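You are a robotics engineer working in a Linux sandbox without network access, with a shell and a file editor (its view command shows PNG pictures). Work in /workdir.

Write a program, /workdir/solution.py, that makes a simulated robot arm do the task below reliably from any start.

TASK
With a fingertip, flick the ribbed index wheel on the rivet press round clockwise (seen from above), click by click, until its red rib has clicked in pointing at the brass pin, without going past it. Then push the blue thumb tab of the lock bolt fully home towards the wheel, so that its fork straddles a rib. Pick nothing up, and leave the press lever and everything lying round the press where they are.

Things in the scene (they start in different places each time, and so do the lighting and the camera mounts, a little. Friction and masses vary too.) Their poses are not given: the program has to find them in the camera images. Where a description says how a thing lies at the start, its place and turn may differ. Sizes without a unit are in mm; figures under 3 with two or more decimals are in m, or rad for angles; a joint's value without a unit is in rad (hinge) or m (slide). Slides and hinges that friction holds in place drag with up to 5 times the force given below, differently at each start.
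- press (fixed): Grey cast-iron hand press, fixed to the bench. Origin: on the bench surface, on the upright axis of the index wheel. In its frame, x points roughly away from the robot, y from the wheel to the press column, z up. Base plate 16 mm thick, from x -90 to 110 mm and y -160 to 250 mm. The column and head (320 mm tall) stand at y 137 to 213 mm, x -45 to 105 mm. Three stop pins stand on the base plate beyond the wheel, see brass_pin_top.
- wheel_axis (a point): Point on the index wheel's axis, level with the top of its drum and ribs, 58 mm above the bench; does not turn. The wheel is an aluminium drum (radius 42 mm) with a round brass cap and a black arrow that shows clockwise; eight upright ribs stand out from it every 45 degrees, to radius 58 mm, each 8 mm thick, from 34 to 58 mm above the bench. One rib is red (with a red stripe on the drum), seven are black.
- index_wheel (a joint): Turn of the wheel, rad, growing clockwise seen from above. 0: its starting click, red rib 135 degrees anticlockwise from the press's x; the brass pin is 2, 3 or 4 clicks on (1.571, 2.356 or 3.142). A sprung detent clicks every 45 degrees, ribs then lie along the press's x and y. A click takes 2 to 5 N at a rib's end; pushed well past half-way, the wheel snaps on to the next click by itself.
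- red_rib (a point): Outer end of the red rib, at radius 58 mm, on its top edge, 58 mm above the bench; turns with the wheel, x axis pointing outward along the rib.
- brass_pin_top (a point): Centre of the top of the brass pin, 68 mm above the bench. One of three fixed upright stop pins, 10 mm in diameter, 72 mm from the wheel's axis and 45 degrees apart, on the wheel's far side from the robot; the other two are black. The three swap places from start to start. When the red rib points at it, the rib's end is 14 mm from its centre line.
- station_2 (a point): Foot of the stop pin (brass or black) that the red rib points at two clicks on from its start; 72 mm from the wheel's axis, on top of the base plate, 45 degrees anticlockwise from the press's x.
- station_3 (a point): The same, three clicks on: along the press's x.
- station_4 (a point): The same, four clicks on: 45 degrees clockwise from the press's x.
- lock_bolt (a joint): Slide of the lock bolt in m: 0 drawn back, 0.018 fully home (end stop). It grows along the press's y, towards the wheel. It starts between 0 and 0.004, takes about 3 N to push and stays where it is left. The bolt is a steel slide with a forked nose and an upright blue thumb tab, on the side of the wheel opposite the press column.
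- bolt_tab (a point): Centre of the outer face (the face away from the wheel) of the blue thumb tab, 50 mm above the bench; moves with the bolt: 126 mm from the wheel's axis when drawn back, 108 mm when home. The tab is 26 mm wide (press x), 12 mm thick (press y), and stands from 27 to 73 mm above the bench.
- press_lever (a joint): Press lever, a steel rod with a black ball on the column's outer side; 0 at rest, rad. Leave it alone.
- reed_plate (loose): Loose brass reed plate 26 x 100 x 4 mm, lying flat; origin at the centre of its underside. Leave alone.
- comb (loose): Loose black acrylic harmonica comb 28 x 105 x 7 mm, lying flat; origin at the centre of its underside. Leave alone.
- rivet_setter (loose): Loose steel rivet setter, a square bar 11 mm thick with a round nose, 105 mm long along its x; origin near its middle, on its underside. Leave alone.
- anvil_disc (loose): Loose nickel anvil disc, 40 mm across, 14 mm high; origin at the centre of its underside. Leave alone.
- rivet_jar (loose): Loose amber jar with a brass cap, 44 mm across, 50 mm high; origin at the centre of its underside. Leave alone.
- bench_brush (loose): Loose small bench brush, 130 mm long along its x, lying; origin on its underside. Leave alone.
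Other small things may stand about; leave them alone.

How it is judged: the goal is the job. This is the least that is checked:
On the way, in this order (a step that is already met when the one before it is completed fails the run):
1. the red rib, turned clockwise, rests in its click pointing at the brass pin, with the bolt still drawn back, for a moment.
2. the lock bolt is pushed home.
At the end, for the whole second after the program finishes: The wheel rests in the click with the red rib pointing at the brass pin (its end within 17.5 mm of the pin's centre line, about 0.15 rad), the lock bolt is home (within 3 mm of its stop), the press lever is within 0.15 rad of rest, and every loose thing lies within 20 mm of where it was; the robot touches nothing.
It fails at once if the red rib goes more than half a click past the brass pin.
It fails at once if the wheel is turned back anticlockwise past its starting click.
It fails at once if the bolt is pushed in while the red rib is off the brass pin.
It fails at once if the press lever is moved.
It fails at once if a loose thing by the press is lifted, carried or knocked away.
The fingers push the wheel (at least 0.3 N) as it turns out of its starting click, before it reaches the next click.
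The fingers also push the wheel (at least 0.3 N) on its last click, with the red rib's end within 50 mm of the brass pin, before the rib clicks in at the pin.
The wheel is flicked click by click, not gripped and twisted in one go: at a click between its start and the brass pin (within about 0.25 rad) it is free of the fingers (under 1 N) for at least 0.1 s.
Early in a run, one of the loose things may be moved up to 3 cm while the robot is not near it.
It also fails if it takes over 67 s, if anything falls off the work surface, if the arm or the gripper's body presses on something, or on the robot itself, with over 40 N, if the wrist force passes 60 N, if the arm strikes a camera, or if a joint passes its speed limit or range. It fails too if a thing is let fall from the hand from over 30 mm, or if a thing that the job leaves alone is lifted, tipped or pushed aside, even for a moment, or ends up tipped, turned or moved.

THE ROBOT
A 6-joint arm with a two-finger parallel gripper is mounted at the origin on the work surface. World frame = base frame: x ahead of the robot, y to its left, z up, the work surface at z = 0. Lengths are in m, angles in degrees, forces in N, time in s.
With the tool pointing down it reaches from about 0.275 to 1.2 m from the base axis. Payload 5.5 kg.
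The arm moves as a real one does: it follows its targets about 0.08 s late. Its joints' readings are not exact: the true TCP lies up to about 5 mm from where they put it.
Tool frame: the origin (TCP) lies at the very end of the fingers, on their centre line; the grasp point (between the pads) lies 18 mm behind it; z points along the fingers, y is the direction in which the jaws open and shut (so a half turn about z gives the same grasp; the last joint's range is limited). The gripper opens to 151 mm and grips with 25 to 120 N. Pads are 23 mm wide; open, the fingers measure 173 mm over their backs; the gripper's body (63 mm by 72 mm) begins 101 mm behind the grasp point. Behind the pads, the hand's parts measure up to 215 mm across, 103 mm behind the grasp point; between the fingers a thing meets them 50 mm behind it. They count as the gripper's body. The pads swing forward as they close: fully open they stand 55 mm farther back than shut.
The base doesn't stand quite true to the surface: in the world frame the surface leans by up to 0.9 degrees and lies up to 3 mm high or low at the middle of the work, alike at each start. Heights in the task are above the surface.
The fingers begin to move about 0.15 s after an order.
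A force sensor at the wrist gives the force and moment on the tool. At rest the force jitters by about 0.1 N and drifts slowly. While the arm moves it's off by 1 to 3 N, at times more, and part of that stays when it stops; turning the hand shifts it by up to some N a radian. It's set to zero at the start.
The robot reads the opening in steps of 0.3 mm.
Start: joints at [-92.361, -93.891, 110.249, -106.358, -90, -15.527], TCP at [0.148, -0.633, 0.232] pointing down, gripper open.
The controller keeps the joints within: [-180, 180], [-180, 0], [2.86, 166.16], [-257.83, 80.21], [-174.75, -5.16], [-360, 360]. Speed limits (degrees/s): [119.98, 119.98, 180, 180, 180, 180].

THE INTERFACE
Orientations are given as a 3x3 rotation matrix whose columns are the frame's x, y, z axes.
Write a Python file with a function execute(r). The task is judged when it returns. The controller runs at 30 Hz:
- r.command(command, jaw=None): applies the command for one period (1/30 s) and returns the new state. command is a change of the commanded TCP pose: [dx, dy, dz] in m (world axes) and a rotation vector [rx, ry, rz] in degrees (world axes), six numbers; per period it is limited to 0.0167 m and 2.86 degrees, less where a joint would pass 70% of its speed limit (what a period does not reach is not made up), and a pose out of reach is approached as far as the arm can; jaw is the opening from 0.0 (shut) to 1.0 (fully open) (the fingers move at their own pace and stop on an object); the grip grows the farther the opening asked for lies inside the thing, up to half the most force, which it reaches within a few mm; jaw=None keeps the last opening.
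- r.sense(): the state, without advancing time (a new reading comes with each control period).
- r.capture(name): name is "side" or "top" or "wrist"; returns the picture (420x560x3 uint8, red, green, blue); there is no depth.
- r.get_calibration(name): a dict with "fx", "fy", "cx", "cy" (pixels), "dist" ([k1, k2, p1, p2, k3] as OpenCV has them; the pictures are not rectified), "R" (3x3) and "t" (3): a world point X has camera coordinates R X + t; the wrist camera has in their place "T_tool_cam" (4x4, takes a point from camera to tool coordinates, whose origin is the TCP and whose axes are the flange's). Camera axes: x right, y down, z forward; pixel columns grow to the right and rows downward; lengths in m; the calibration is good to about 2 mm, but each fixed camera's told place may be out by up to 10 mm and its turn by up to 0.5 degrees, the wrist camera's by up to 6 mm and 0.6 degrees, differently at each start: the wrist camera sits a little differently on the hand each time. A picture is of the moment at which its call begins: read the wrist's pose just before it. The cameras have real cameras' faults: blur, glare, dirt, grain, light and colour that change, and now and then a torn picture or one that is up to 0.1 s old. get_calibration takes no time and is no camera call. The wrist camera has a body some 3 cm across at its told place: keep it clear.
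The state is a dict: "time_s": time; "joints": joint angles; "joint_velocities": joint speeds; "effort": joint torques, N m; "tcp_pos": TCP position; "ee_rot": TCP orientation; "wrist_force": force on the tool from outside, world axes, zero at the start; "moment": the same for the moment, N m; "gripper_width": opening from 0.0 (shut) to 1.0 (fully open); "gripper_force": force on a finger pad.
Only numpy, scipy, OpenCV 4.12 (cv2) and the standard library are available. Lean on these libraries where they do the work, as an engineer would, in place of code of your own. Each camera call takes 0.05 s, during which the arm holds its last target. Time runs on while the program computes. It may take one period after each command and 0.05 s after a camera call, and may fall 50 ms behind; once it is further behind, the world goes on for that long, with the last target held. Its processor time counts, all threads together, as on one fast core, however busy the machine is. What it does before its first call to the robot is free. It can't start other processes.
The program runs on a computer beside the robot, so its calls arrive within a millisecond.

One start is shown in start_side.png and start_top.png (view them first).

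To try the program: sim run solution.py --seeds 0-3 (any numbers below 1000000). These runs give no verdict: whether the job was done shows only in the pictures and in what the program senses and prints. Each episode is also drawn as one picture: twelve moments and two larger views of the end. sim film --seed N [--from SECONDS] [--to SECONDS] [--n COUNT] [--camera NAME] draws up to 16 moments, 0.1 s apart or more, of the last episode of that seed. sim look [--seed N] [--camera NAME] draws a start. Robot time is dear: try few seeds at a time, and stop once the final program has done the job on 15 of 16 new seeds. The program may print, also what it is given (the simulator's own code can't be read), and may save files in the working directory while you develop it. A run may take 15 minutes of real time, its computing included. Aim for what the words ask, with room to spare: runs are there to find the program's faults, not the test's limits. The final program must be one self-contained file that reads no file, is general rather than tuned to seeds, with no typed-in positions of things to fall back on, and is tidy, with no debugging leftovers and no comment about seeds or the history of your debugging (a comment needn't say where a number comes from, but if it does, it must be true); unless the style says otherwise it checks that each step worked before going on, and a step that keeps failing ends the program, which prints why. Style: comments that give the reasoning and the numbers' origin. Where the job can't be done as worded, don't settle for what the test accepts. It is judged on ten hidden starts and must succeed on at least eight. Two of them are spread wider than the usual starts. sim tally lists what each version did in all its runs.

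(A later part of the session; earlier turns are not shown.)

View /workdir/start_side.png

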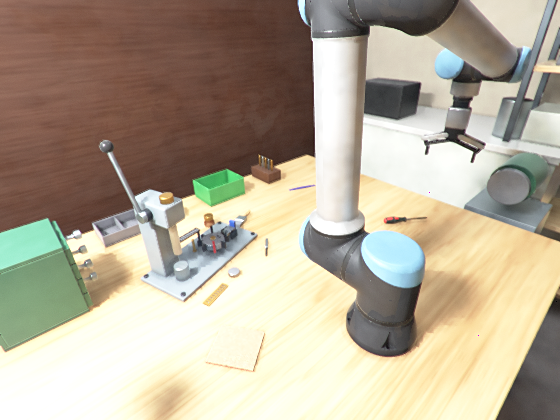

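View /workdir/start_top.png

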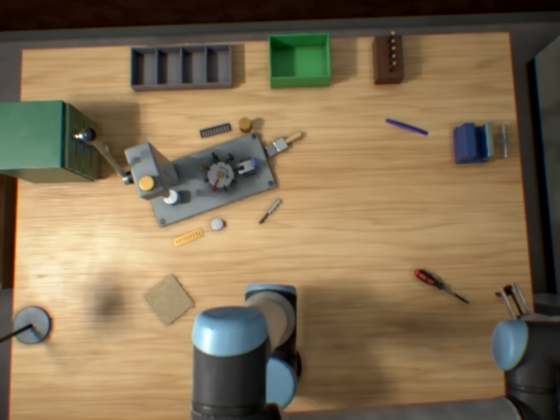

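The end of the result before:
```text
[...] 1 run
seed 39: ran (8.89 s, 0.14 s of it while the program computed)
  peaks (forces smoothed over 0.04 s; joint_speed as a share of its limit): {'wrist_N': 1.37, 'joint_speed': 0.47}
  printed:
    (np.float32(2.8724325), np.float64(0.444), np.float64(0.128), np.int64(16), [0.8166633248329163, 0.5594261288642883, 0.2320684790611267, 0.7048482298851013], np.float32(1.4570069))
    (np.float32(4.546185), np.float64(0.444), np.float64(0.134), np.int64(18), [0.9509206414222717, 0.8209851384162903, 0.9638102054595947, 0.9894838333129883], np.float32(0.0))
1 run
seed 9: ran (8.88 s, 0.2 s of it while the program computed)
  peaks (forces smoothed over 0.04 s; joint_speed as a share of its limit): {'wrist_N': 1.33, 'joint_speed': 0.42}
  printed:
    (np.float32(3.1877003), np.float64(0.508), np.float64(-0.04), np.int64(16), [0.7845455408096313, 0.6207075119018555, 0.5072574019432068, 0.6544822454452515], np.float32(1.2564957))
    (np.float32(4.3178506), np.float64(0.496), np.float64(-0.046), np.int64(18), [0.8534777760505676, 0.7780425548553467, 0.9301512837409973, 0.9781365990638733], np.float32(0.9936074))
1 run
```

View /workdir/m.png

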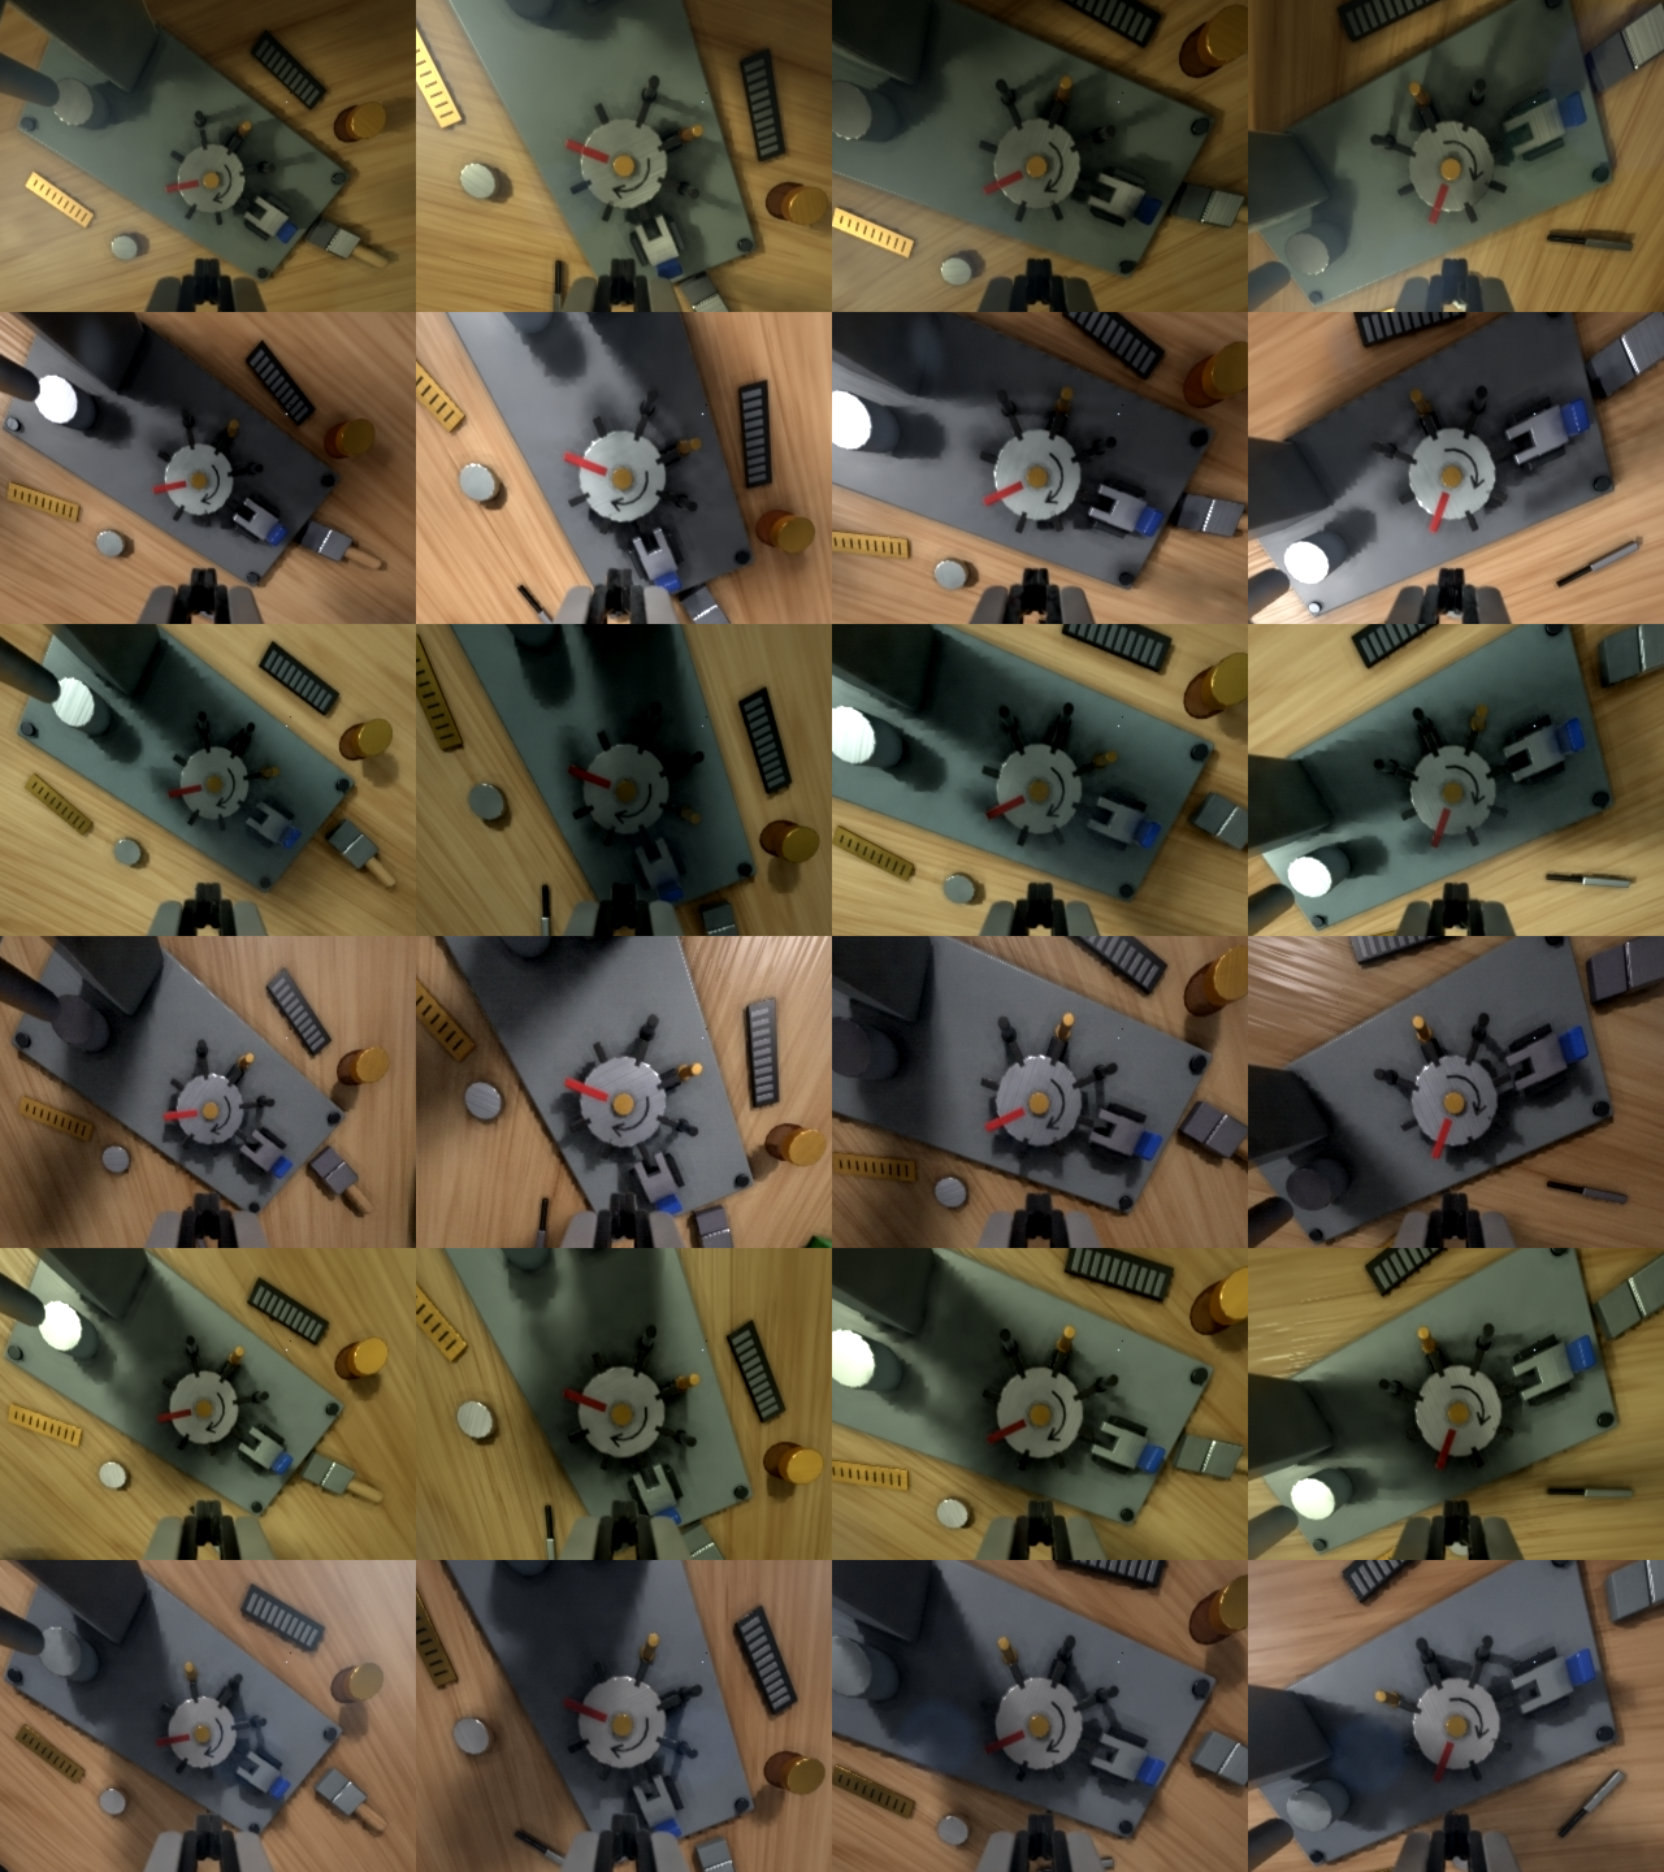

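```bash
cd /workdir; cat > fit.py <<'E'
from scipy.ndimage import gaussian_filter1d
CAP_R, CAP_Z = 10.5*MM, 64*MM
def edge_model():
    groups = []
    az = (np.arange(8)[:, None] * CLICK + np.linspace(12, 33, 6)).ravel()
    groups.append((polar(DRUM_R, az, WHEEL_Z), polar(1, az, 0), brightness))
    az = RED_START + np.linspace(50, 310, 16)
    groups.append((polar(CAP_R, az, CAP_Z), polar(1, az, 0), warmth))
    pts, nrm = [], []
    for y in np.linspace(-0.13, 0.10, 20):
        pts += [(PLATE_X[0], y, PLATE_Z), (PLATE_X[1], y, PLATE_Z)]
        nrm += [(-1, 0, 0), (1, 0, 0)]
    for x in np.linspace(-0.06, 0.08, 16):
        pts.append((x, PLATE_Y[0], PLATE_Z)); nrm.append((0, -1, 0))
    groups.append((np.array(pts), np.array(nrm, float), lambda c: -warmth(c)))
    return groups

def find_edges(view, press, mount, points, normals, cue, window):
    offsets = np.arange(-window - 2*MM, window + 2.01*MM, 0.25 * MM)
    along = np.cross(normals, (0, 0, 1))
    line = points[:, None] + offsets[:, None] * normals[:, None]
    profile = cue(np.mean([view.sample(apply(press, line + k * MM * along[:, None]), mount) for k in (-1, 0, 1)], 0))
    drop = -gaussian_filter1d(profile, 4, axis=1, order=1)[:, 8:-8]
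    peak = drop.argmax(1)
    strength = drop.max(1)
    found = points + offsets[peak + 8, None] * normals
    uv = view.project(apply(press, found), mount)
    t = view.project(apply(press, found + MM * along), mount) - uv
    n = t[:, ::-1] * (1, -1) / np.linalg.norm(t, axis=1, keepdims=True)
    h, w = view.rgb.shape[:2]
    in_tool = apply(np.linalg.inv(view.tool) @ press, found)
    cam = (view.calib['T_tool_cam'] @ mount)[:3,3]
    at_tip = cam + (in_tool - cam) * (-cam[2] / (in_tool[:, 2:] - cam[2]))
    hidden = (at_tip[:, 0] < 0.02) & (abs(at_tip[:, 1]) < 0.06 - 0.5*at_tip[:,0])
    good = (peak > 0) & (peak < drop.shape[1] - 1) & (strength > 0.004) & ~hidden & np.all((uv > 8) & (uv < (w - 8, h - 8)), 1)
    return good, uv, n

def refine(views, guess, dbg=None):
    model = edge_model()
    sigma = np.array([.02, .02, .1, .02, .02, .006] + [.007] * 3 + [.004] * 3 + [.0007, .001, .0007, .003])
    def unpack(p):
        return guess @ pose(p[:3], p[3:6]), pose(p[6:9], p[9:12])
    p = np.zeros(16)
    for window in (12, 8, 4, 3):
        press, mount = unpack(p)
        obs = []
        for view in views:
            rows=[]
            for g, (points, normals, cue) in enumerate(model):
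                good, uv, n = find_edges(view, press, mount, points, normals, cue, min(window, 8 if g==1 else 99) * MM)
                rows.append((points[good], normals[good], np.full(good.sum(), g), uv[good], n[good]))
            obs.append([np.concatenate(c) for c in zip(*rows)])
        def misfit(p):
            press, mount = unpack(p)
            return np.concatenate([((v.project(apply(press, pts + nrm * p[12 + g, None] + np.outer(g==1,(0,0,p[15]))), mount) - uv) * n).sum(1) for v, (pts, nrm, g, uv, n) in zip(views, obs)])
        p = least_squares(lambda p: np.r_[misfit(p), 0.5*p / sigma], p, x_scale=sigma, loss="soft_l1" if window>8 else "cauchy", f_scale=0.7, max_nfev=25).x
    e = misfit(p); g=np.concatenate([o[2] for o in obs])
    if dbg is not None: dbg.update(p=p,e=e,g=g,obs=obs)
    return unpack(p)
E
cat > t_fit.py <<'E'
exec(open('vis.py').read()+open('fit.py').read())
import pickle,time
np.set_printoptions(precision=2,suppress=True,linewidth=200)
R=[]
for s in (2,8,11,14,39,9):
    P,d=pickle.load(open(f'data/S{s}.pk','rb'))
    V=[View(np.median(o[0],0),o[1],o[2]) for o in d]; D={}; t=time.time()
    A,M=refine(V,P,D); p=D['p']
    print(s,'t%.2f'%(time.time()-t),'tilt',np.degrees(p[:3]),'pos',p[3:6]*1e3,'mnt',np.degrees(p[6:9]),p[9:12]*1e3,'bias',p[12:]*1e3)
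    print('    ',[( (D['g']==g).sum().item(),round(np.median(abs(D['e'][D['g']==g])).item(),2),round(np.mean(abs(D['e'][D['g']==g])<1).item(),2)) for g in range(3)], 'camtool',((V[0].calib['T_tool_cam']@M)[:3,3]*1e3), 'tip px',V[0].project(apply(V[0].tool,[[.0115,0,0]]),M))
    for k in range(4):
        B,_=refine(V[:k]+V[k+1:],P); print('       drop',k,(B-A)[:3,3]*1e3,end='')
    print()
    row=[]
    for v,o in zip(V,D['obs']):
        im=cv2.resize(((v.rgb[...,::-1]/255)**.6*255).astype('u1'),None,fx=3,fy=3,interpolation=cv2.INTER_CUBIC)
        for q in o[3]: cv2.circle(im,np.int32(q*3+1.5),1,(0,255,0),-1)
        for q in v.project(apply(v.tool,[[.0115,-.011,0],[.0115,.011,0]]),M): cv2.circle(im,np.int32(q*3+1.5),2,(0,0,255),-1)
        for q in v.project(apply(A,polar(PIN_R,np.array([45,0,-45]),PIN_Z)),M): cv2.circle(im,np.int32(q*3+1.5),2,(255,0,255),-1)
        row.append(im[150:750,500:1300])
    R.append(np.hstack(row[2:]))
cv2.imwrite('m.png',np.vstack(R[:3]))
E
python3 t_fit.py
```

View /workdir/m.png

```text
2 t0.15 tilt [-0.53  0.4  -0.65] pos [ 2.24  2.07 -2.33] mnt [-0.02 -0.34  0.09] [-0.35 -2.99 -2.17] bias [-0.64  0.12 -0.83 -0.14]
     [(187, 0.37, 0.97), (64, 0.24, 1.0), (182, 0.13, 0.98)] camtool [  99.18    1.63 -224.91] tip px [[288.61 217.45]]
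       drop 0 [-0.09 -0.01 -1.25]       drop 1 [-0.26 -0.18 -0.34]       drop 2 [0.03 0.11 0.89]       drop 3 [ 0.1   0.25 -1.61]
8 t0.15 tilt [-0.44  0.36 -0.67] pos [ 1.74 -1.42 -2.82] mnt [ 0.16 -0.36  0.04] [ 2.49  0.37 -1.09] bias [-0.13 -1.28 -1.33 -1.39]
     [(192, 0.22, 0.99), (64, 0.17, 1.0), (179, 0.15, 1.0)] camtool [  95.66    4.47 -225.08] tip px [[286.27 215.23]]
       drop 0 [-0.07  0.07  0.49]       drop 1 [-0.02 -0.28 -0.62]       drop 2 [ 0.02 -0.    0.18]       drop 3 [-0.02  0.18 -0.94]
11 t0.15 tilt [-0.75  0.72 -0.44] pos [ 2.25  1.28 -3.92] mnt [ 0.21 -0.33 -0.17] [-1.25 -2.51 -2.92] bias [-0.24 -1.45 -1.81 -0.14]
     [(192, 0.16, 1.0), (64, 0.17, 1.0), (195, 0.15, 1.0)] camtool [  98.98    0.74 -225.79] tip px [[289.31 217.83]]
       drop 0 [ 0.03 -0.15 -1.38]       drop 1 [-0.22 -0.13 -0.56]       drop 2 [ 0.03 -0.08 -0.14]       drop 3 [0.22 0.22 0.54]
14 t0.16 tilt [0.5  0.73 0.01] pos [-0.16 -0.06 -5.45] mnt [-0.01  0.37 -0.09] [-2.72 -1.02 -2.68] bias [ 0.2  -0.39  0.69  7.56]
     [(192, 0.21, 0.99), (64, 0.22, 0.94), (186, 0.16, 0.99)] camtool [  97.5    -0.74 -226.09] tip px [[288.09 215.79]]
       drop 0 [ 0.19 -0.15 -2.79]       drop 1 [-0.19 -0.11  0.25]       drop 2 [-0.08  0.01  0.54]       drop 3 [0.27 0.22 0.46]
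39 t0.16 tilt [-0.5   0.64 -0.54] pos [-3.57 -2.29 -4.38] mnt [0.37 0.09 0.26] [-3.1   4.61 -0.6 ] bias [ 0.28 -0.68 -0.79  0.54]
     [(192, 0.14, 1.0), (64, 0.33, 0.95), (186, 0.15, 1.0)] camtool [  91.5    -1.11 -226.11] tip px [[289.4  212.35]]
       drop 0 [-0.05 -0.01 -1.33]       drop 1 [-0.27 -0.21 -0.45]       drop 2 [-0.02  0.02  0.79]       drop 3 [0.37 0.35 0.13]
9 t0.19 tilt [ 0.04  0.64 -0.86] pos [-2.49  0.22 -1.44] mnt [-0.16 -0.18 -0.07] [-1.89  1.11 -0.26] bias [-0.19 -1.41 -0.53 14.52]
     [(192, 0.14, 1.0), (63, 0.28, 0.97), (184, 0.13, 1.0)] camtool [  94.67    0.1  -224.56] tip px [[289.33 213.45]]
       drop 0 [0.02 0.03 0.49]       drop 1 [-0.1  -0.04 -0.18]       drop 2 [ 0.06 -0.06 -0.24]       drop 3 [ 0.19  0.05 -0.22]
```

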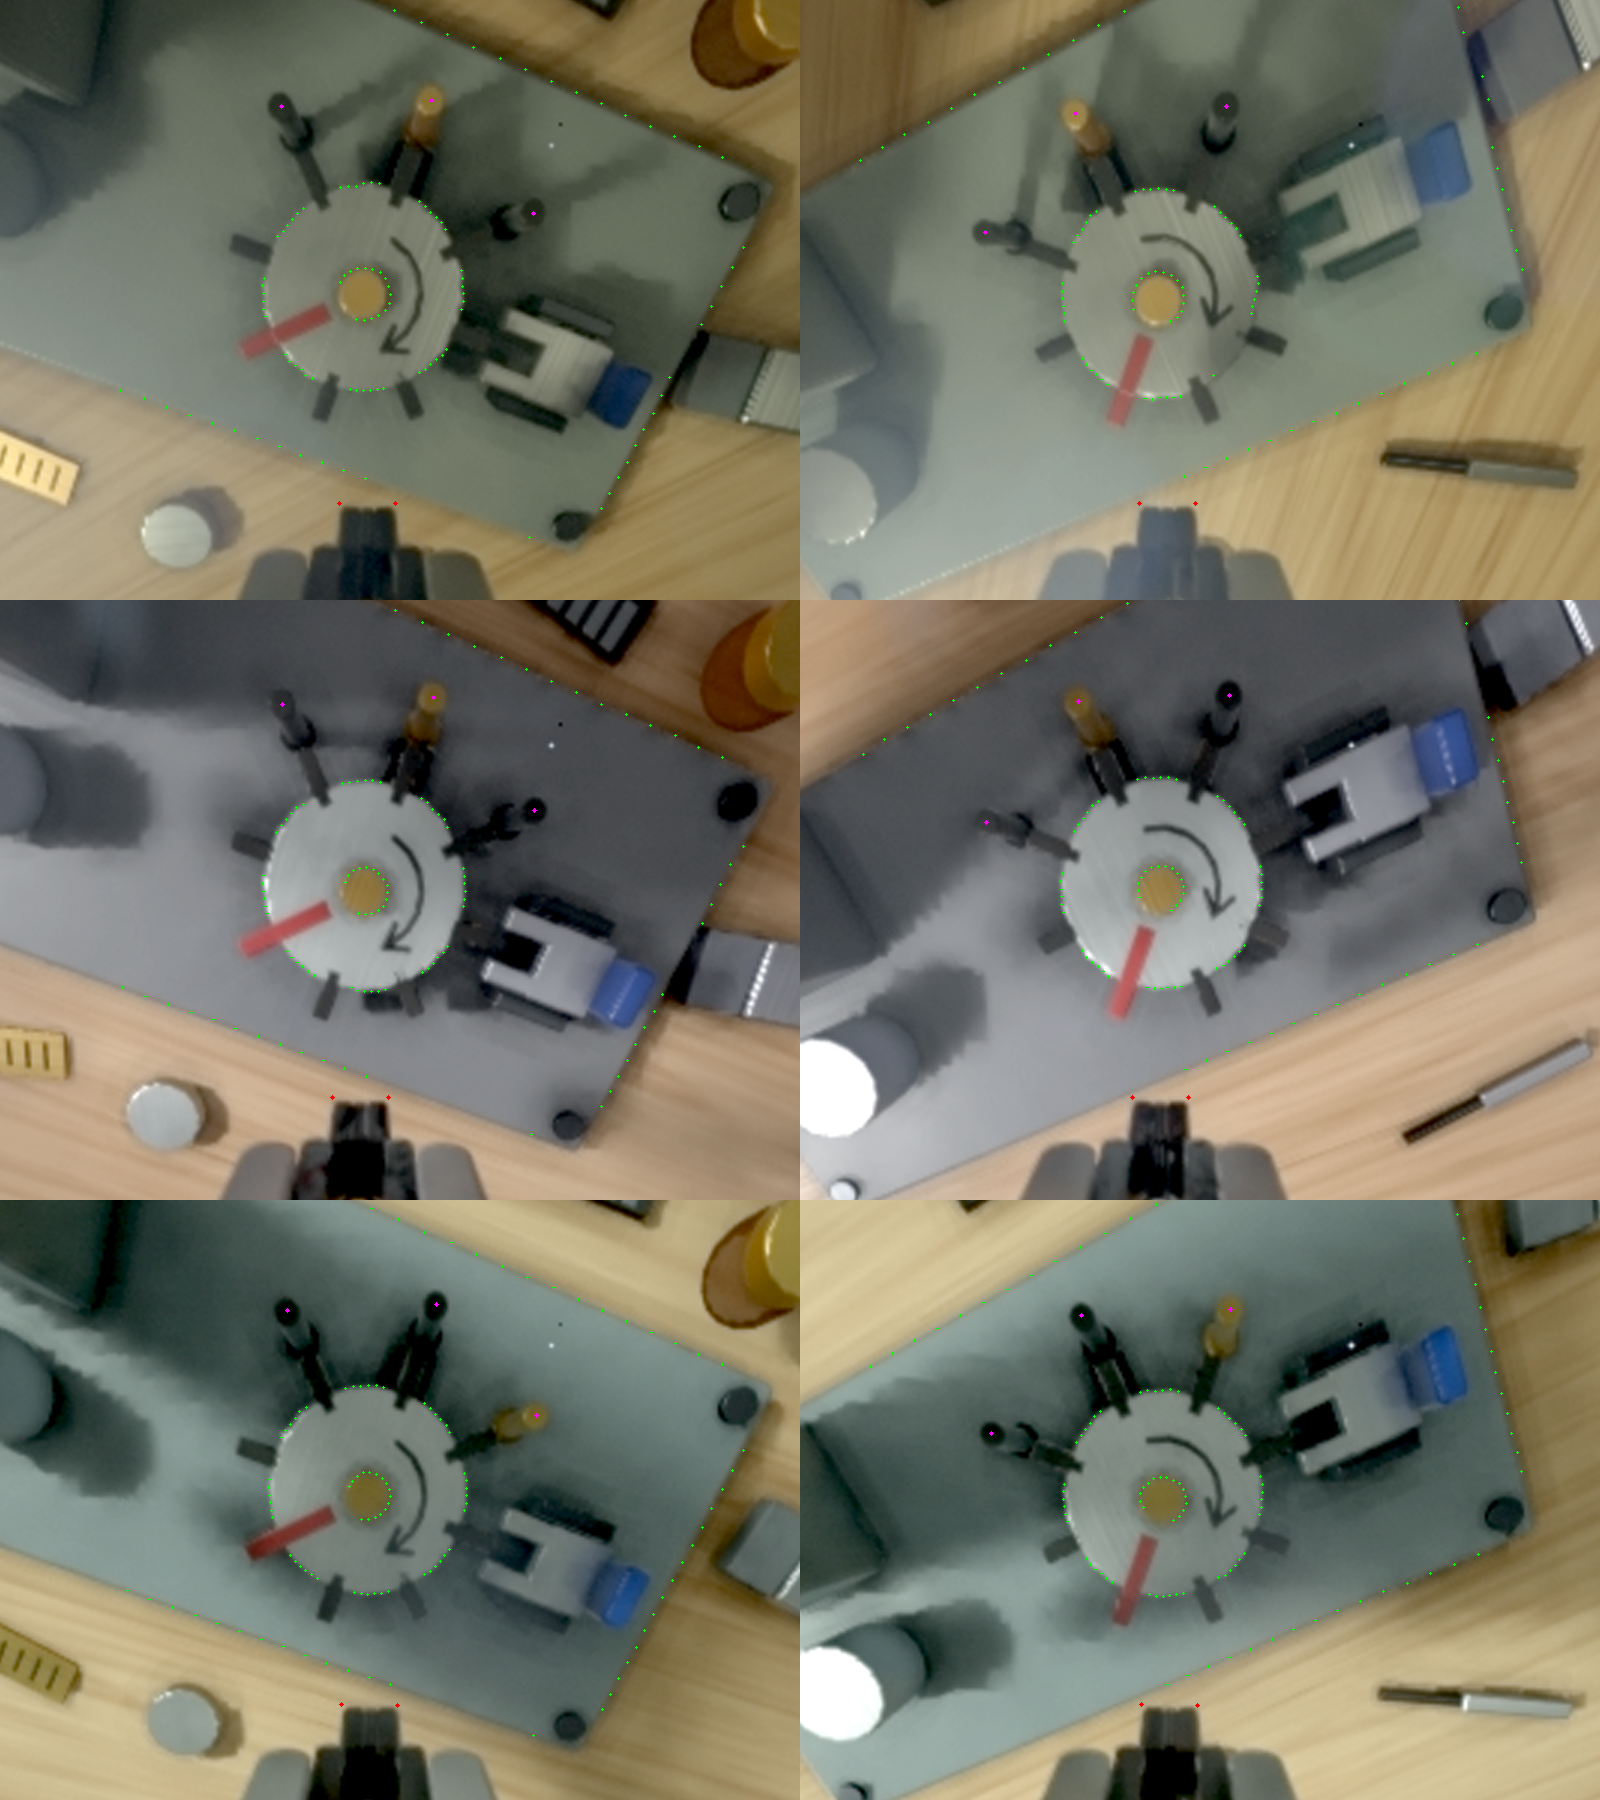

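```bash
cd /workdir; cat > solution.py <<'E'
"""Index the rivet press's wheel to the brass pin, click by click, then push its lock bolt home.

1. The top camera finds the press roughly.
2. The wrist camera looks down on the wheel from several sides. One fit to the edges in these
   pictures gives the press's pose and the camera's true place on the hand.
3. The shut fingertips reach in between two ribs, sweep one click and draw out. The red rib is
   read from the camera after every flick.
4. The fingertips push the tab until the end stop is felt, and the camera checks the result.

Lengths are in m and angles in degrees. Unless said otherwise, places are in the press's frame,
and an azimuth is measured anticlockwise from its x, so turning clockwise lowers it.
"""
import cv2
import numpy as np
from scipy.ndimage import gaussian_filter1d
from scipy.optimize import least_squares
from scipy.spatial.transform import Rotation

MM = 1e-3
RATE = 30  # control periods a second

# The press, from the task's description.
PLATE_X, PLATE_END_Y = (-90 * MM, 110 * MM), -160 * MM
PLATE_Z, WHEEL_Z, PIN_Z, TAB_TOP_Z = 16 * MM, 58 * MM, 68 * MM, 73 * MM
DRUM_R, RIB_R, PIN_R = 42 * MM, 58 * MM, 72 * MM
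TAB_BACK_Y, BOLT_TRAVEL = -126 * MM, 18 * MM
CLICK, RED_START = 45.0, 135.0
PIN_CLICKS = (2, 3, 4)
# The wheel's brass cap, estimated from wrist pictures. Only its centre matters to the fit.
CAP_R, CAP_Z = 10 * MM, 65 * MM

# The shut fingertips are a block: half the pads' 23 mm width along the tool's x, and half of
# the 21 mm that the two fingers measure in wrist pictures along its y.
TIP_HALF_X, TIP_HALF_Y = 11.5 * MM, 10.5 * MM

# The flick is made on the robot's side of the wheel, which is free of pins, bolt and column.
ENTRY_AZ = 180 + CLICK / 2               # middle of the gap between two ribs
FLICK_Z = WHEEL_Z - 14 * MM              # a good half of the ribs' 24 mm height
# 4 mm off the drum the gap is 29 mm wide: 4 mm to spare each side, with 12 mm of rib to push on.
INSIDE_R = DRUM_R + 4 * MM + TIP_HALF_X
OUTSIDE_R = RIB_R + 9 * MM + TIP_HALF_X  # 9 mm clear of the ribs' ends
# The camera sits 96 mm ahead of the fingers, so from this radius it is about above the axis.
LOOK_R = 85 * MM
SAFE_Z = TAB_TOP_Z + 27 * MM             # the tab is the tallest thing short of the column

# Force limits in N. The sensor is off by up to 3 N in motion; a click takes up to 5 N at a rib's
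# end (6 N where the finger bears); the bolt drags with up to 15 N.
FREE_LIMIT, FLICK_LIMIT, BOLT_LIMIT = 10.0, 16.0, 28.0


class Failure(Exception):
    """A step that could not be done; the text says why."""


# ---------------------------------------------------------------------------------- geometry

def pose(rotvec=(0, 0, 0), shift=(0, 0, 0)):
    """A 4x4 transform from a rotation vector (rad) and a shift."""
    T = np.eye(4)
    T[:3, :3] = Rotation.from_rotvec(rotvec).as_matrix()
    T[:3, 3] = shift
    return T


def apply(T, points):
    return np.asarray(points) @ T[:3, :3].T + T[:3, 3]


def polar(radius, azimuth, z):
    a = np.radians(azimuth)
    return np.stack(np.broadcast_arrays(radius * np.cos(a), radius * np.sin(a), z), -1)


def wrap(angle):
    return (angle + 180) % 360 - 180


def hand_at(press, place, heading=0.0):
    """World pose of the hand pointing down, with its x (the camera's side) at an azimuth."""
    return press @ pose((0, 0, np.radians(heading)), place) @ pose((np.pi, 0, 0))


def facing_wheel(press, radius, azimuth, z):
    """The same, turned so that the fingertips' flat side and the camera face the wheel's axis."""
    return hand_at(press, polar(radius, azimuth, z), azimuth - 180)


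# ------------------------------------------------------------------------------------ vision

class View:
    """A picture with the camera's model. `tool` is the hand's pose, for the wrist camera."""

    def __init__(self, rgb, calib, tool=None):
        self.rgb, self.calib, self.tool = rgb.astype(np.float32), calib, tool

    def project(self, points, mount=np.eye(4)):
        """Pixels of world points. `mount` corrects the wrist camera's told place on the hand."""
        c = self.calib
        if self.tool is None:
            X = points @ c["R"].T + c["t"]
        else:
            X = apply(np.linalg.inv(self.tool @ c["T_tool_cam"] @ mount), points)
        # OpenCV's lens model, written out: projectPoints always works out its Jacobian too,
        # which is slow for whole maps.
        x, y = X[..., 0] / X[..., 2], X[..., 1] / X[..., 2]
        k1, k2, p1, p2, k3 = c["dist"]
        rr = x * x + y * y
        gain = 1 + rr * (k1 + rr * (k2 + rr * k3))
        u = x * gain + 2 * p1 * x * y + p2 * (rr + 2 * x * x)
        v = y * gain + 2 * p2 * x * y + p1 * (rr + 2 * y * y)
        return np.stack([c["fx"] * u + c["cx"], c["fy"] * v + c["cy"]], -1)

    def sample(self, points, mount=np.eye(4)):
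        """Colours seen at a 2-D grid of world points."""
        pixels = self.project(points, mount).astype(np.float32)
        return cv2.remap(self.rgb, pixels, None, cv2.INTER_LINEAR, borderMode=cv2.BORDER_REPLICATE)


# The cues are ratios, and are only ever compared between neighbouring places, so the light's
# strength and tint matter little. The small constants keep grain in the dark from counting.
def brightness(rgb):
    return np.log(rgb.mean(-1) + 8)


def warmth(rgb):
    """High on wood and brass, about nil on iron, low on the blue tab."""
    return (rgb[..., 0] - rgb[..., 2]) / (rgb[..., 0] + rgb[..., 2] + 16)


def coolness(rgb):
    return -warmth(rgb)


def redness(rgb):
    return (rgb[..., 0] - rgb[..., 1]) / (rgb[..., 0] + rgb[..., 1] + 16)


def search_press(view, centre, half_size, yaws, step):
    """Try every place and yaw of the press in a region. Returns the best pose and its score, 0-5.

    The picture is redrawn as a plan at each feature's height. The score adds up how well the
    bright drum, grey plate, blue tab and red rib stand out from what lies next to them. Each
    term saturates, so that one strong patch of colour elsewhere can't win by itself.
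    """
    reach = round(0.2 / step)  # the features lie within 0.2 m of the axis
    nx, ny = np.round(np.asarray(half_size) / step).astype(int)
    gx, gy = np.meshgrid(centre[0] + step * np.arange(-nx - reach, nx + reach + 1),
                         centre[1] + step * np.arange(-ny - reach, ny + reach + 1))
    kx, ky = np.meshgrid(*[step * np.arange(-reach, reach + 1)] * 2)

    def plan(z):
        return view.sample(np.dstack([gx, gy, np.full_like(gx, z)]))

    def contrast(cue, inside, outside, typical):
        kernel = (inside / inside.sum() - outside / outside.sum()).astype(np.float32)
        return np.tanh(cv2.matchTemplate(cue, kernel, cv2.TM_CCORR) / typical)

    def turned(angle):
        c, s = np.cos(np.radians(angle)), np.sin(np.radians(angle))
        return kx * c + ky * s, ky * c - kx * s

    wheel = plan(WHEEL_Z)
    grey, blue, red = coolness(plan(PLATE_Z)), coolness(plan(TAB_TOP_Z)), redness(wheel)
    radius = np.hypot(kx, ky)
    drum = contrast(brightness(wheel), (radius > CAP_R + 4 * MM) & (radius < DRUM_R - 3 * MM),
                    (radius > DRUM_R + 3 * MM) & (radius < RIB_R), 0.6)
    best, best_score = None, -np.inf
    for yaw in yaws:
        x, y = turned(yaw)
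        off_plate = np.maximum.reduce([PLATE_X[0] - x, x - PLATE_X[1], PLATE_END_Y - y])
        rim = (abs(off_plate) < 30 * MM) & (y < 120 * MM)  # farther on, the column hides it
        score = drum + 2 * contrast(grey, rim & (off_plate < 0), rim & (off_plate > 0), 0.25)
        off_tab = np.maximum(abs(x) - 13 * MM, abs(y - TAB_BACK_Y - 8 * MM) - 7 * MM)
        score += contrast(blue, off_tab < 0, (off_tab > 4 * MM) & (off_tab < 16 * MM), 0.25)
        x, y = turned(yaw + RED_START)
        band = (x > 16 * MM) & (x < RIB_R - 2 * MM) & (abs(y) < 18 * MM)
        score += contrast(red, band & (abs(y) < 4 * MM), band & (abs(y) > 8 * MM), 0.15)
        i, j = np.unravel_index(score.argmax(), score.shape)
        if score[i, j] > best_score:
            best_score = score[i, j]
            best = pose((0, 0, np.radians(yaw)), (gx[0, j + reach], gy[i + reach, 0], 0))
    return best, best_score


def edge_model():
    """Drum, cap and plate outlines: points, outward normals, and the cue that drops across them."""
    gaps = (np.arange(8)[:, None] * CLICK + np.linspace(12, 33, 6)).ravel()  # between the ribs
    cap = RED_START + np.linspace(50, 310, 16)                               # off the red stripe
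    points, normals = [], []
    for y in np.linspace(-130 * MM, 100 * MM, 20):
        points += [(PLATE_X[0], y, PLATE_Z), (PLATE_X[1], y, PLATE_Z)]
        normals += [(-1.0, 0, 0), (1.0, 0, 0)]
    for x in np.linspace(-60 * MM, 80 * MM, 16):
        points.append((x, PLATE_END_Y, PLATE_Z))
        normals.append((0, -1.0, 0))
    return [(polar(DRUM_R, gaps, WHEEL_Z), polar(1, gaps, 0), brightness),
            (polar(CAP_R, cap, CAP_Z), polar(1, cap, 0), warmth),
            (np.array(points), np.array(normals), coolness)]


def find_edges(view, press, mount, points, normals, cue, window):
    """Seek the cue's steepest drop along each normal, within +-window.

    Returns the places found and which of them can be trusted.
    """
    pitch, pad = 0.25 * MM, 8
    half = round(window / pitch)
    offsets = pitch * np.arange(-half - pad, half + pad + 1)
    along = np.cross(normals, (0, 0, 1))[:, None]
    lines = points[:, None] + offsets[:, None] * normals[:, None]
    colours = [view.sample(apply(press, lines + k * MM * along), mount) for k in (-1, 0, 1)]
    # Smoothed over 1 mm, which is about a pixel.
    drop = -gaussian_filter1d(cue(np.mean(colours, 0)), MM / pitch, axis=1, order=1)[:, pad:-pad]
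    peak = drop.argmax(1)
    found = points + offsets[peak + pad, None] * normals
    clear = (peak > 0) & (peak < 2 * half) & (drop.max(1) > 0.004)

    pixels = view.project(apply(press, found), mount)
    in_picture = np.all((pixels > 8) & (pixels < np.array(view.rgb.shape[1::-1]) - 8), axis=1)
    # The fingers hide a wedge that widens down the picture from their tip.
    du, dv = (pixels - view.project(view.tool[:3, 3], mount)).T
    hidden = (dv > -16) & (abs(du) < 50 + 0.5 * dv)
    return found, clear & in_picture & ~hidden


def fit_press(views, guess):
    """Fit the press's pose and the camera's mount to the edges in all the wrist views.

    As the hand turns between views, an error in the mount shifts the wheel differently in each,
    so the two can be told apart. The pose comes out in the arm's own reckoning, which takes in
    the joints' errors and the bench's lean. Returns the pose, the mount, and the smallest share
    of the drum's and cap's outline points that agree with the fit in any one view.
    """
    model = edge_model()
    # Expected sizes of the unknowns, the first twelve from the task's tolerances: the press's turn
    # (rad) and shift, the mount's turn and shift, and how far blur swells each outline.
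    spread = np.array([.02, .02, .1, .02, .02, .006] + [.007] * 3 + [.004] * 3 + [.001] * 3)

    def unpack(p):
        return guess @ pose(p[:3], p[3:6]), pose(p[6:9], p[9:12])

    def match(view, p, window):
        press, mount = unpack(p)
        rows = []
        for outline, (points, normals, cue) in enumerate(model):
            found, good = find_edges(view, press, mount, points, normals, cue, window)
            pixels = view.project(apply(press, found), mount)
            beside = found + MM * np.cross(normals, (0, 0, 1))
            along = view.project(apply(press, beside), mount) - pixels
            across = along[:, ::-1] * (1, -1) / np.linalg.norm(along, axis=1, keepdims=True)
            outlines = np.full(len(points), outline)
            rows.append([a[good] for a in (outlines, points, normals, pixels, across)])
        return [np.concatenate(column) for column in zip(*rows)]

    def misfits(p, matches):
        press, mount = unpack(p)
        errors = []
        for view, (outlines, points, normals, pixels, across) in zip(views, matches):
            swollen = points + normals * p[12 + outlines, None]
            errors.append(((view.project(apply(press, swollen), mount) - pixels) * across).sum(1))
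        return errors

    def residuals(p, matches, scale):
        # Cauchy's loss on the edges alone: stray edges are ignored, the tolerances never are.
        e = np.concatenate(misfits(p, matches))
        return np.r_[np.sign(e) * scale * np.sqrt(np.log1p((e / scale) ** 2)), 0.5 * p / spread]

    p = np.zeros(len(spread))
    for window in (12 * MM, 8 * MM, 4 * MM, 3 * MM):
        matches = [match(view, p, window) for view in views]
        scale = 0.25 * window / MM  # in pixels
        p = least_squares(residuals, p, x_scale=spread, max_nfev=25, args=(matches, scale)).x
    agreeing = [np.sum((abs(e) < 1) & (m[0] < 2)) for e, m in zip(misfits(p, matches), matches)]
    return *unpack(p), min(agreeing) / (len(model[0][0]) + len(model[1][0]))


def read_brass_pin(views, press, mount):
    """Clicks from the start to the brass pin, or None if no pin stands out."""
    # Each pin's top and the shaft below it, as glare may whiten the top alone.
    spots = np.vstack([polar(2 * MM, np.arange(0, 360, 60), PIN_Z),
                       polar(0, 0, PIN_Z - MM * np.arange(0, 30, 5))])
    pins = polar(PIN_R, RED_START - CLICK * np.array(PIN_CLICKS), 0)
    places = apply(press, pins[:, None] + spots)
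    scores = np.mean([warmth(view.sample(places, mount)).mean(1) for view in views], 0)
    second, first = np.sort(scores)[-2:]
    return PIN_CLICKS[scores.argmax()] if first - second > 0.08 else None


def read_wheel(view, press, mount):
    """How far the wheel has turned clockwise from its start, or None if the red is not seen."""
    turns = np.arange(-90, 270, 0.5)
    radii = np.arange(18 * MM, RIB_R - 4 * MM, MM)
    places = apply(press, polar(radii, RED_START - turns[:, None], WHEEL_Z))
    red = redness(view.sample(places, mount)).mean(1)
    red = gaussian_filter1d(red - np.median(red), 4, mode="wrap")
    if red.max() < 0.08:
        return None
    weights = np.clip(red - red.max() / 2, 0, None) * (abs(turns - turns[red.argmax()]) < 15)
    return float(np.average(turns, weights=weights))


def read_bolt(view, press, mount):
    """The bolt's slide, from where the blue of the tab's top ends, or None if it is not seen."""
    xs = np.linspace(-8 * MM, 8 * MM, 9)
    points = np.column_stack([xs, np.full(9, TAB_BACK_Y + BOLT_TRAVEL / 2), np.full(9, TAB_TOP_Z)])

    def blueness(rgb):
        # Cut off just above grey, so that the plate's edge against the wood doesn't count.
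        cue = coolness(rgb)
        return np.maximum(cue, cue.max(1, keepdims=True) - 0.3)

    found, good = find_edges(view, press, mount, points, np.tile((0, -1.0, 0), (9, 1)), blueness,
                             BOLT_TRAVEL / 2 + 6 * MM)
    return float(np.median(found[good, 1]) - TAB_BACK_Y) if good.sum() >= 5 else None


# ------------------------------------------------------------------------------------ motion

class Arm:
    """Pose commands with a force guard. The jaws stay shut throughout."""

    def __init__(self, r):
        self.r = r
        self.state = r.sense()
        self.target = self.tool()

    def tool(self):
        T = np.eye(4)
        T[:3, :3], T[:3, 3] = self.state["ee_rot"], self.state["tcp_pos"]
        return T

    def force(self):
        return np.array(self.state["wrist_force"])

    def step(self, T):
        turn = Rotation.from_matrix(T[:3, :3] @ self.target[:3, :3].T).as_rotvec(degrees=True)
        self.state = self.r.command([*(T[:3, 3] - self.target[:3, 3]), *turn], 0.0)
        self.target = T

    def hold(self, seconds):
        for _ in range(round(seconds * RATE)):
            self.step(self.target)

    def follow(self, path, seconds, limit=FREE_LIMIT):
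        """Run smoothly along path(0..1). If the force changes by more than the limit, go back
        the same way, which is known to be free, and return False."""
        rest, trail = self.force(), [self.target]
        for u in np.linspace(0, 1, round(seconds * RATE) + 1)[1:]:
            self.step(path(u * u * (3 - 2 * u)))
            if np.linalg.norm(self.force() - rest) > limit:
                for T in reversed(trail):
                    self.step(T)
                return False
            trail.append(self.target)
        return True

    def try_move(self, goal, speed, limit=FREE_LIMIT):
        """A straight move at a mean speed. Turning at a mean 45 degrees/s peaks at 68, within
        the controller's 86."""
        start = self.target
        shift = goal[:3, 3] - start[:3, 3]
        turn = Rotation.from_matrix(goal[:3, :3] @ start[:3, :3].T).as_rotvec()

        def path(s):
            T = pose(s * turn) @ start
            T[:3, 3] = start[:3, 3] + s * shift
            return T

        seconds = max(np.linalg.norm(shift) / speed, np.degrees(np.linalg.norm(turn)) / 45, 0.4)
        return self.follow(path, seconds, limit)

    def move(self, goal, speed=0.08, limit=FREE_LIMIT):
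        """A move that should touch nothing."""
        if not self.try_move(goal, speed, limit):
            raise Failure("the hand met something on a move that should have been free")

    def look(self, name="wrist"):
        """A view from rest. The wait covers the arm's lag and a picture 0.1 s old; the median of
        three pictures removes a torn one and some grain."""
        self.hold(0.3)
        tool = self.tool() if name == "wrist" else None
        rgb = np.median([self.r.capture(name) for _ in range(3)], axis=0)
        return View(rgb, self.r.get_calibration(name), tool)


# --------------------------------------------------------------------------------------- job

class Job:
    def __init__(self, r):
        self.arm = Arm(r)
        self.press = None       # the press's pose in the world
        self.mount = np.eye(4)  # correction to the wrist camera's place
        self.clicks = None      # from the start to the brass pin

    def report(self, text):
        print(f"{self.arm.state['time_s']:5.1f} s  {text}")

    def read(self, reader, what):
        """Take a reading from the wrist camera, looking again if the picture was of no use."""
        for _ in range(3):
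            value = reader(self.arm.look(), self.press, self.mount)
            if value is not None:
                return value
        raise Failure(f"the wrist camera can't make out {what}")

    def search(self, camera, centre, half_size, yaws, step):
        # In trial pictures the press scored 2.5 to 4.6, and nothing else more than 2.3.
        for needed in (2.8, 2.5, 2.0):
            self.press, score = search_press(self.arm.look(camera), centre, half_size, yaws, step)
            if score > needed:
                return
        raise Failure(f"the {camera} camera doesn't show the press (best score {score:.1f})")

    def find_press(self):
        """Find the press to about 2 mm and 1 degree, bringing the hand over it."""
        # All of the bench in front of the robot, and every yaw with x away from the robot.
        self.search("top", (0.62, 0), (0.34, 0.52), np.arange(-88, 89, 4), 4 * MM)
        # That may be 25 mm out, so the first look is from high up and on the side of the bolt.
        # The hand comes from that side too and never passes the column.
        self.arm.move(facing_wheel(self.press, LOOK_R, 215, 0.17), 0.25, FLICK_LIMIT)
        yaw = np.degrees(np.arctan2(self.press[1, 0], self.press[0, 0]))
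        self.search("wrist", self.press[:2, 3], (0.06, 0.06), yaw + np.arange(-12, 13, 2), 2 * MM)

    def survey(self):
        """Fit the press's pose closely, and see which pin is the brass one."""
        views = [self.arm.look()]
        for _ in range(2):
            # A quarter turn round the wheel, ending where the flicks begin. At 155 degrees the
            # fingers are still 100 mm short of the column.
            for azimuth in (245, 155, ENTRY_AZ):
                self.arm.move(facing_wheel(self.press, LOOK_R, azimuth, SAFE_Z), 0.12)
                views.append(self.arm.look())
            press, mount, agreement = fit_press(views, self.press)
            clicks = read_brass_pin(views, press, mount)
            if agreement > 0.5 and clicks is not None:
                self.press, self.mount, self.clicks = press, mount, clicks
                self.report(f"wheel at {np.round(press[:3, 3], 4)}, {agreement:.0%} of its outline "
                            f"agrees; the brass pin is {clicks} clicks on")
                return
            views = []
        raise Failure("no pin stands out as brass" if agreement > 0.5 else
                      f"the wrist pictures don't fit the press ({agreement:.0%} of the outline)")

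    def flick(self, lead):
        """Reach in between two ribs, sweep to the next click, draw out and go back.

        `lead` is how far the wheel already stands past the click it is leaving. The sweep ends in
        the middle of where the gap lies at the next click: the detent snaps the wheel ahead of
        the finger, and the rib behind meets the finger before the wheel could run a click too far.
        """
        arm, start, end = self.arm, ENTRY_AZ - lead, ENTRY_AZ - CLICK

        def at(radius, azimuth):
            return facing_wheel(self.press, radius, azimuth, FLICK_Z)

        def arc(radius, a, b):
            return lambda s: at(radius, a + s * (b - a))

        arm.move(at(OUTSIDE_R, start))
        if not arm.try_move(at(INSIDE_R, start), 0.02):
            self.report("the fingertips didn't get in between the ribs")
        elif arm.follow(arc(INSIDE_R, start, end), 1.4, FLICK_LIMIT):
            arm.hold(0.15)  # the arm's lag
            arm.move(at(OUTSIDE_R, end), 0.04)
            if not arm.follow(arc(OUTSIDE_R, end, ENTRY_AZ), 1.0):
                raise Failure("the hand met something on its way back round the wheel")
        else:
            self.report("the wheel took too much force")
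        arm.move(at(OUTSIDE_R, ENTRY_AZ), 0.04)

    def index_wheel(self):
        """Flick until the camera shows the red rib resting at the brass pin."""
        goal, misses = self.clicks * CLICK, 0
        # The fork passes a rib that is this near its click; the reading is good to about 1 degree.
        in_click = 4.0
        turn = self.read(read_wheel, "the red rib")
        if abs(turn) > 2 * in_click:
            raise Failure(f"the red rib is seen {turn:.0f} degrees from its starting click")
        if not self.arm.try_move(facing_wheel(self.press, OUTSIDE_R, ENTRY_AZ, FLICK_Z), 0.05):
            raise Failure("the fingertips met something on the way down beside the wheel")
        while turn < goal - in_click:
            leaving = CLICK * np.floor((turn + 2 * in_click) / CLICK)
            leaving = min(leaving, goal - CLICK)
            lead = turn - leaving
            self.flick(lead if abs(lead) > in_click else 0.0)
            turn = self.read(read_wheel, "the red rib")
            self.report(f"flicked: the wheel stands at {turn:.1f} of {goal:.0f} degrees")
            misses += turn < leaving + CLICK - in_click
            if misses > 2:
                raise Failure("three flicks failed to bring the wheel to its next click")
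        if turn > goal + in_click:
            raise Failure(f"the red rib stands {turn - goal:.0f} degrees past the brass pin")

    def push_bolt(self):
        """Push the tab with the back of a finger until the end stop is felt."""
        arm = self.arm

        def at(slide, z=TAB_TOP_Z - 17 * MM):
            return hand_at(self.press, (0, TAB_BACK_Y + slide - TIP_HALF_Y, z))

        arm.move(at(-10 * MM, SAFE_Z), 0.12)
        arm.move(at(-10 * MM), 0.05)
        arm.hold(0.2)
        rest, pushes = arm.force(), []
        # The drag is measured on the way. The last 5 mm are crept, so that the arm's lag adds
        # little to the force at the stop, which shows as a rise of 8 N over the drag.
        slide, limit, creep_from = -10 * MM, BOLT_LIMIT, BOLT_TRAVEL - 5 * MM
        while slide < BOLT_TRAVEL + 5 * MM:
            slide += (12 * MM if slide < creep_from else 4 * MM) / RATE
            arm.step(at(slide))
            push = (rest - arm.force()) @ self.press[:3, 1]
            if push > limit:
                break
            if 7 * MM < slide < creep_from:
                pushes.append(push)
                limit = BOLT_LIMIT if slide < creep_from - MM else min(BOLT_LIMIT, np.median(pushes) + 8)
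        self.report(f"pushed the tab to {slide / MM:.1f} mm, ending with {push:.0f} N")
        arm.move(at(slide - 8 * MM), 0.02, 2 * BOLT_LIMIT)
        arm.move(at(slide - 8 * MM, SAFE_Z))

    def lock_wheel(self):
        """Push the bolt home, and check bolt and wheel from above, clear of everything."""
        arm = self.arm
        above = facing_wheel(self.press, LOOK_R, ENTRY_AZ, SAFE_Z)
        arm.move(above)
        for _ in range(2):
            self.push_bolt()
            arm.move(above, 0.12)
            slide, turn = self.read(read_bolt, "the blue tab"), self.read(read_wheel, "the red rib")
            self.report(f"the bolt is seen at {slide / MM:.1f} mm, the wheel at {turn:.1f} degrees")
            if abs(turn - self.clicks * CLICK) > 7:
                raise Failure("the red rib has left the brass pin")
            if slide > BOLT_TRAVEL - 2 * MM:
                return
        raise Failure("the bolt won't go home")


def execute(r):
    cv2.setNumThreads(1)  # all threads' time is counted, so more of them gain nothing
    job = Job(r)
    try:
        job.find_press()
        job.survey()
        job.index_wheel()
        job.lock_wheel()
        job.report("done: the red rib is locked at the brass pin")
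    except Failure as failure:
        job.report(f"giving up: {failure}")
E
cat > t_off.py <<'E'
from solution import *
import pickle,time
np.set_printoptions(precision=2,suppress=True,linewidth=200)
for s in (2,8,11,14,39,9):
    P,d=pickle.load(open(f'data/S{s}.pk','rb'))
    V=[View(np.median(o[0],0),o[1],o[2]) for o in d]; t=time.time()
    A,M,ag=fit_press(V,P); t=time.time()-t
    print(s,round(t,2),(np.linalg.inv(P)@A)[:3,3]*1e3,ag,read_brass_pin(V,A,M),np.array([read_wheel(v,A,M) for v in V]),np.array([read_bolt(v,A,M) or np.nan for v in V])*1e3)
E
python3 t_off.py
cat > hook_touch.py <<'E'

import pickle
LOG=[]
_step=Arm.step
def _s(self,T):
    _step(self,T); LOG.append((self.state['time_s'],T[:3,3].copy(),self.tool()[:3,3].copy(),self.force(),self.state['gripper_width']))
Arm.step=_s
def touch(job,f,a,b,name):
    arm=job.arm; arm.move(f(a),.05); arm.hold(.3); rest=arm.force(); rows=[]
    for x in np.arange(a,b,-.15*MM):
        arm.step(f(x)); F=np.linalg.norm(arm.force()-rest)
        got=x+np.dot(arm.tool()[:3,3]-f(x)[:3,3],(f(x+1)-f(x))[:3,3]); rows.append((x*1e3,got*1e3,F))
        if F>7: break
    print(name,np.round(rows[-9:],1).tolist()); arm.move(f(a),.03,50)
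def execute(r):
    cv2.setNumThreads(1); job=Job(r)
    try:
        job.find_press(); job.survey(); P=job.press
        touch(job,lambda x:facing_wheel(P,.033,ENTRY_AZ,WHEEL_Z+x),.008,-.008,'top')
        job.arm.move(facing_wheel(P,OUTSIDE_R,ENTRY_AZ,.07)); job.arm.move(facing_wheel(P,OUTSIDE_R,ENTRY_AZ,FLICK_Z))
        touch(job,lambda x:facing_wheel(P,DRUM_R+TIP_HALF_X+x,ENTRY_AZ,FLICK_Z),.006,-.006,'drum')
        job.arm.move(facing_wheel(P,OUTSIDE_R,ENTRY_AZ,FLICK_Z))
        job.index_wheel(); job.lock_wheel()
    except Failure as f: print(f)
    pickle.dump((job.press,LOG),open('data/log.pk','wb'))
E
cat > plot.py <<'E'
import pickle,numpy as np,cv2,sys
P,L=pickle.load(open(sys.argv[1],'rb'))[:2]; t0=float(sys.argv[2])
t=np.array([l[0] for l in L]); F=np.array([l[3] for l in L])@P[:3,:3]; X=(np.array([l[2] for l in L])-P[:3,3])@P[:3,:3]
im=np.full((900,1800,3),255,'u1'); u=(t-t0)/(t[-1]-t0)*1790
for k in range(-30,31,5): cv2.line(im,(0,300-k*10),(1800,300-k*10),(220,)*3); cv2.putText(im,str(k),(0,300-k*10),0,.4,(0,0,0))
for k in range(int(t0),int(t[-1])+1): cv2.putText(im,str(k),(int((k-t0)/(t[-1]-t0)*1790),890),0,.4,(0,0,0))
for i,c in enumerate([(0,0,255),(0,160,0),(255,0,0)]):
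    cv2.polylines(im,[np.int32(np.c_[u,300-F[:,i]*10])],False,c); cv2.polylines(im,[np.int32(np.c_[u,720-X[:,i]*1000])],False,c)
cv2.imwrite('m.png',im)
E
```

```text
2 0.15 [ 2.2   2.1  -2.02] 0.859375 3 [-0.48  0.22 -0.01  0.31] [4.25  nan 5.5  4.  ]
8 0.14 [ 1.74 -1.46 -2.98] 0.984375 3 [-0.15  0.36  0.21  0.15] [1.25  nan 2.   1.5 ]
11 0.14 [ 2.28  1.22 -4.35] 0.984375 4 [-0.73 -0.4  -0.39 -0.36] [5.25  nan 6.   5.5 ]
14 0.13 [-0.13 -0.05 -4.94] 0.9375 3 [0.13 0.35 0.66 0.72] [3.25  nan 3.25 3.  ]
39 0.14 [-3.56 -2.29 -4.48] 0.953125 3 [-0.36 -0.13 -0.29 -0.63] [1.25  nan 1.5  1.25]
9 0.14 [-2.43  0.19 -1.54] 0.984375 2 [-0.11  0.12  0.4   0.14] [1.75  nan 2.   1.75]
```

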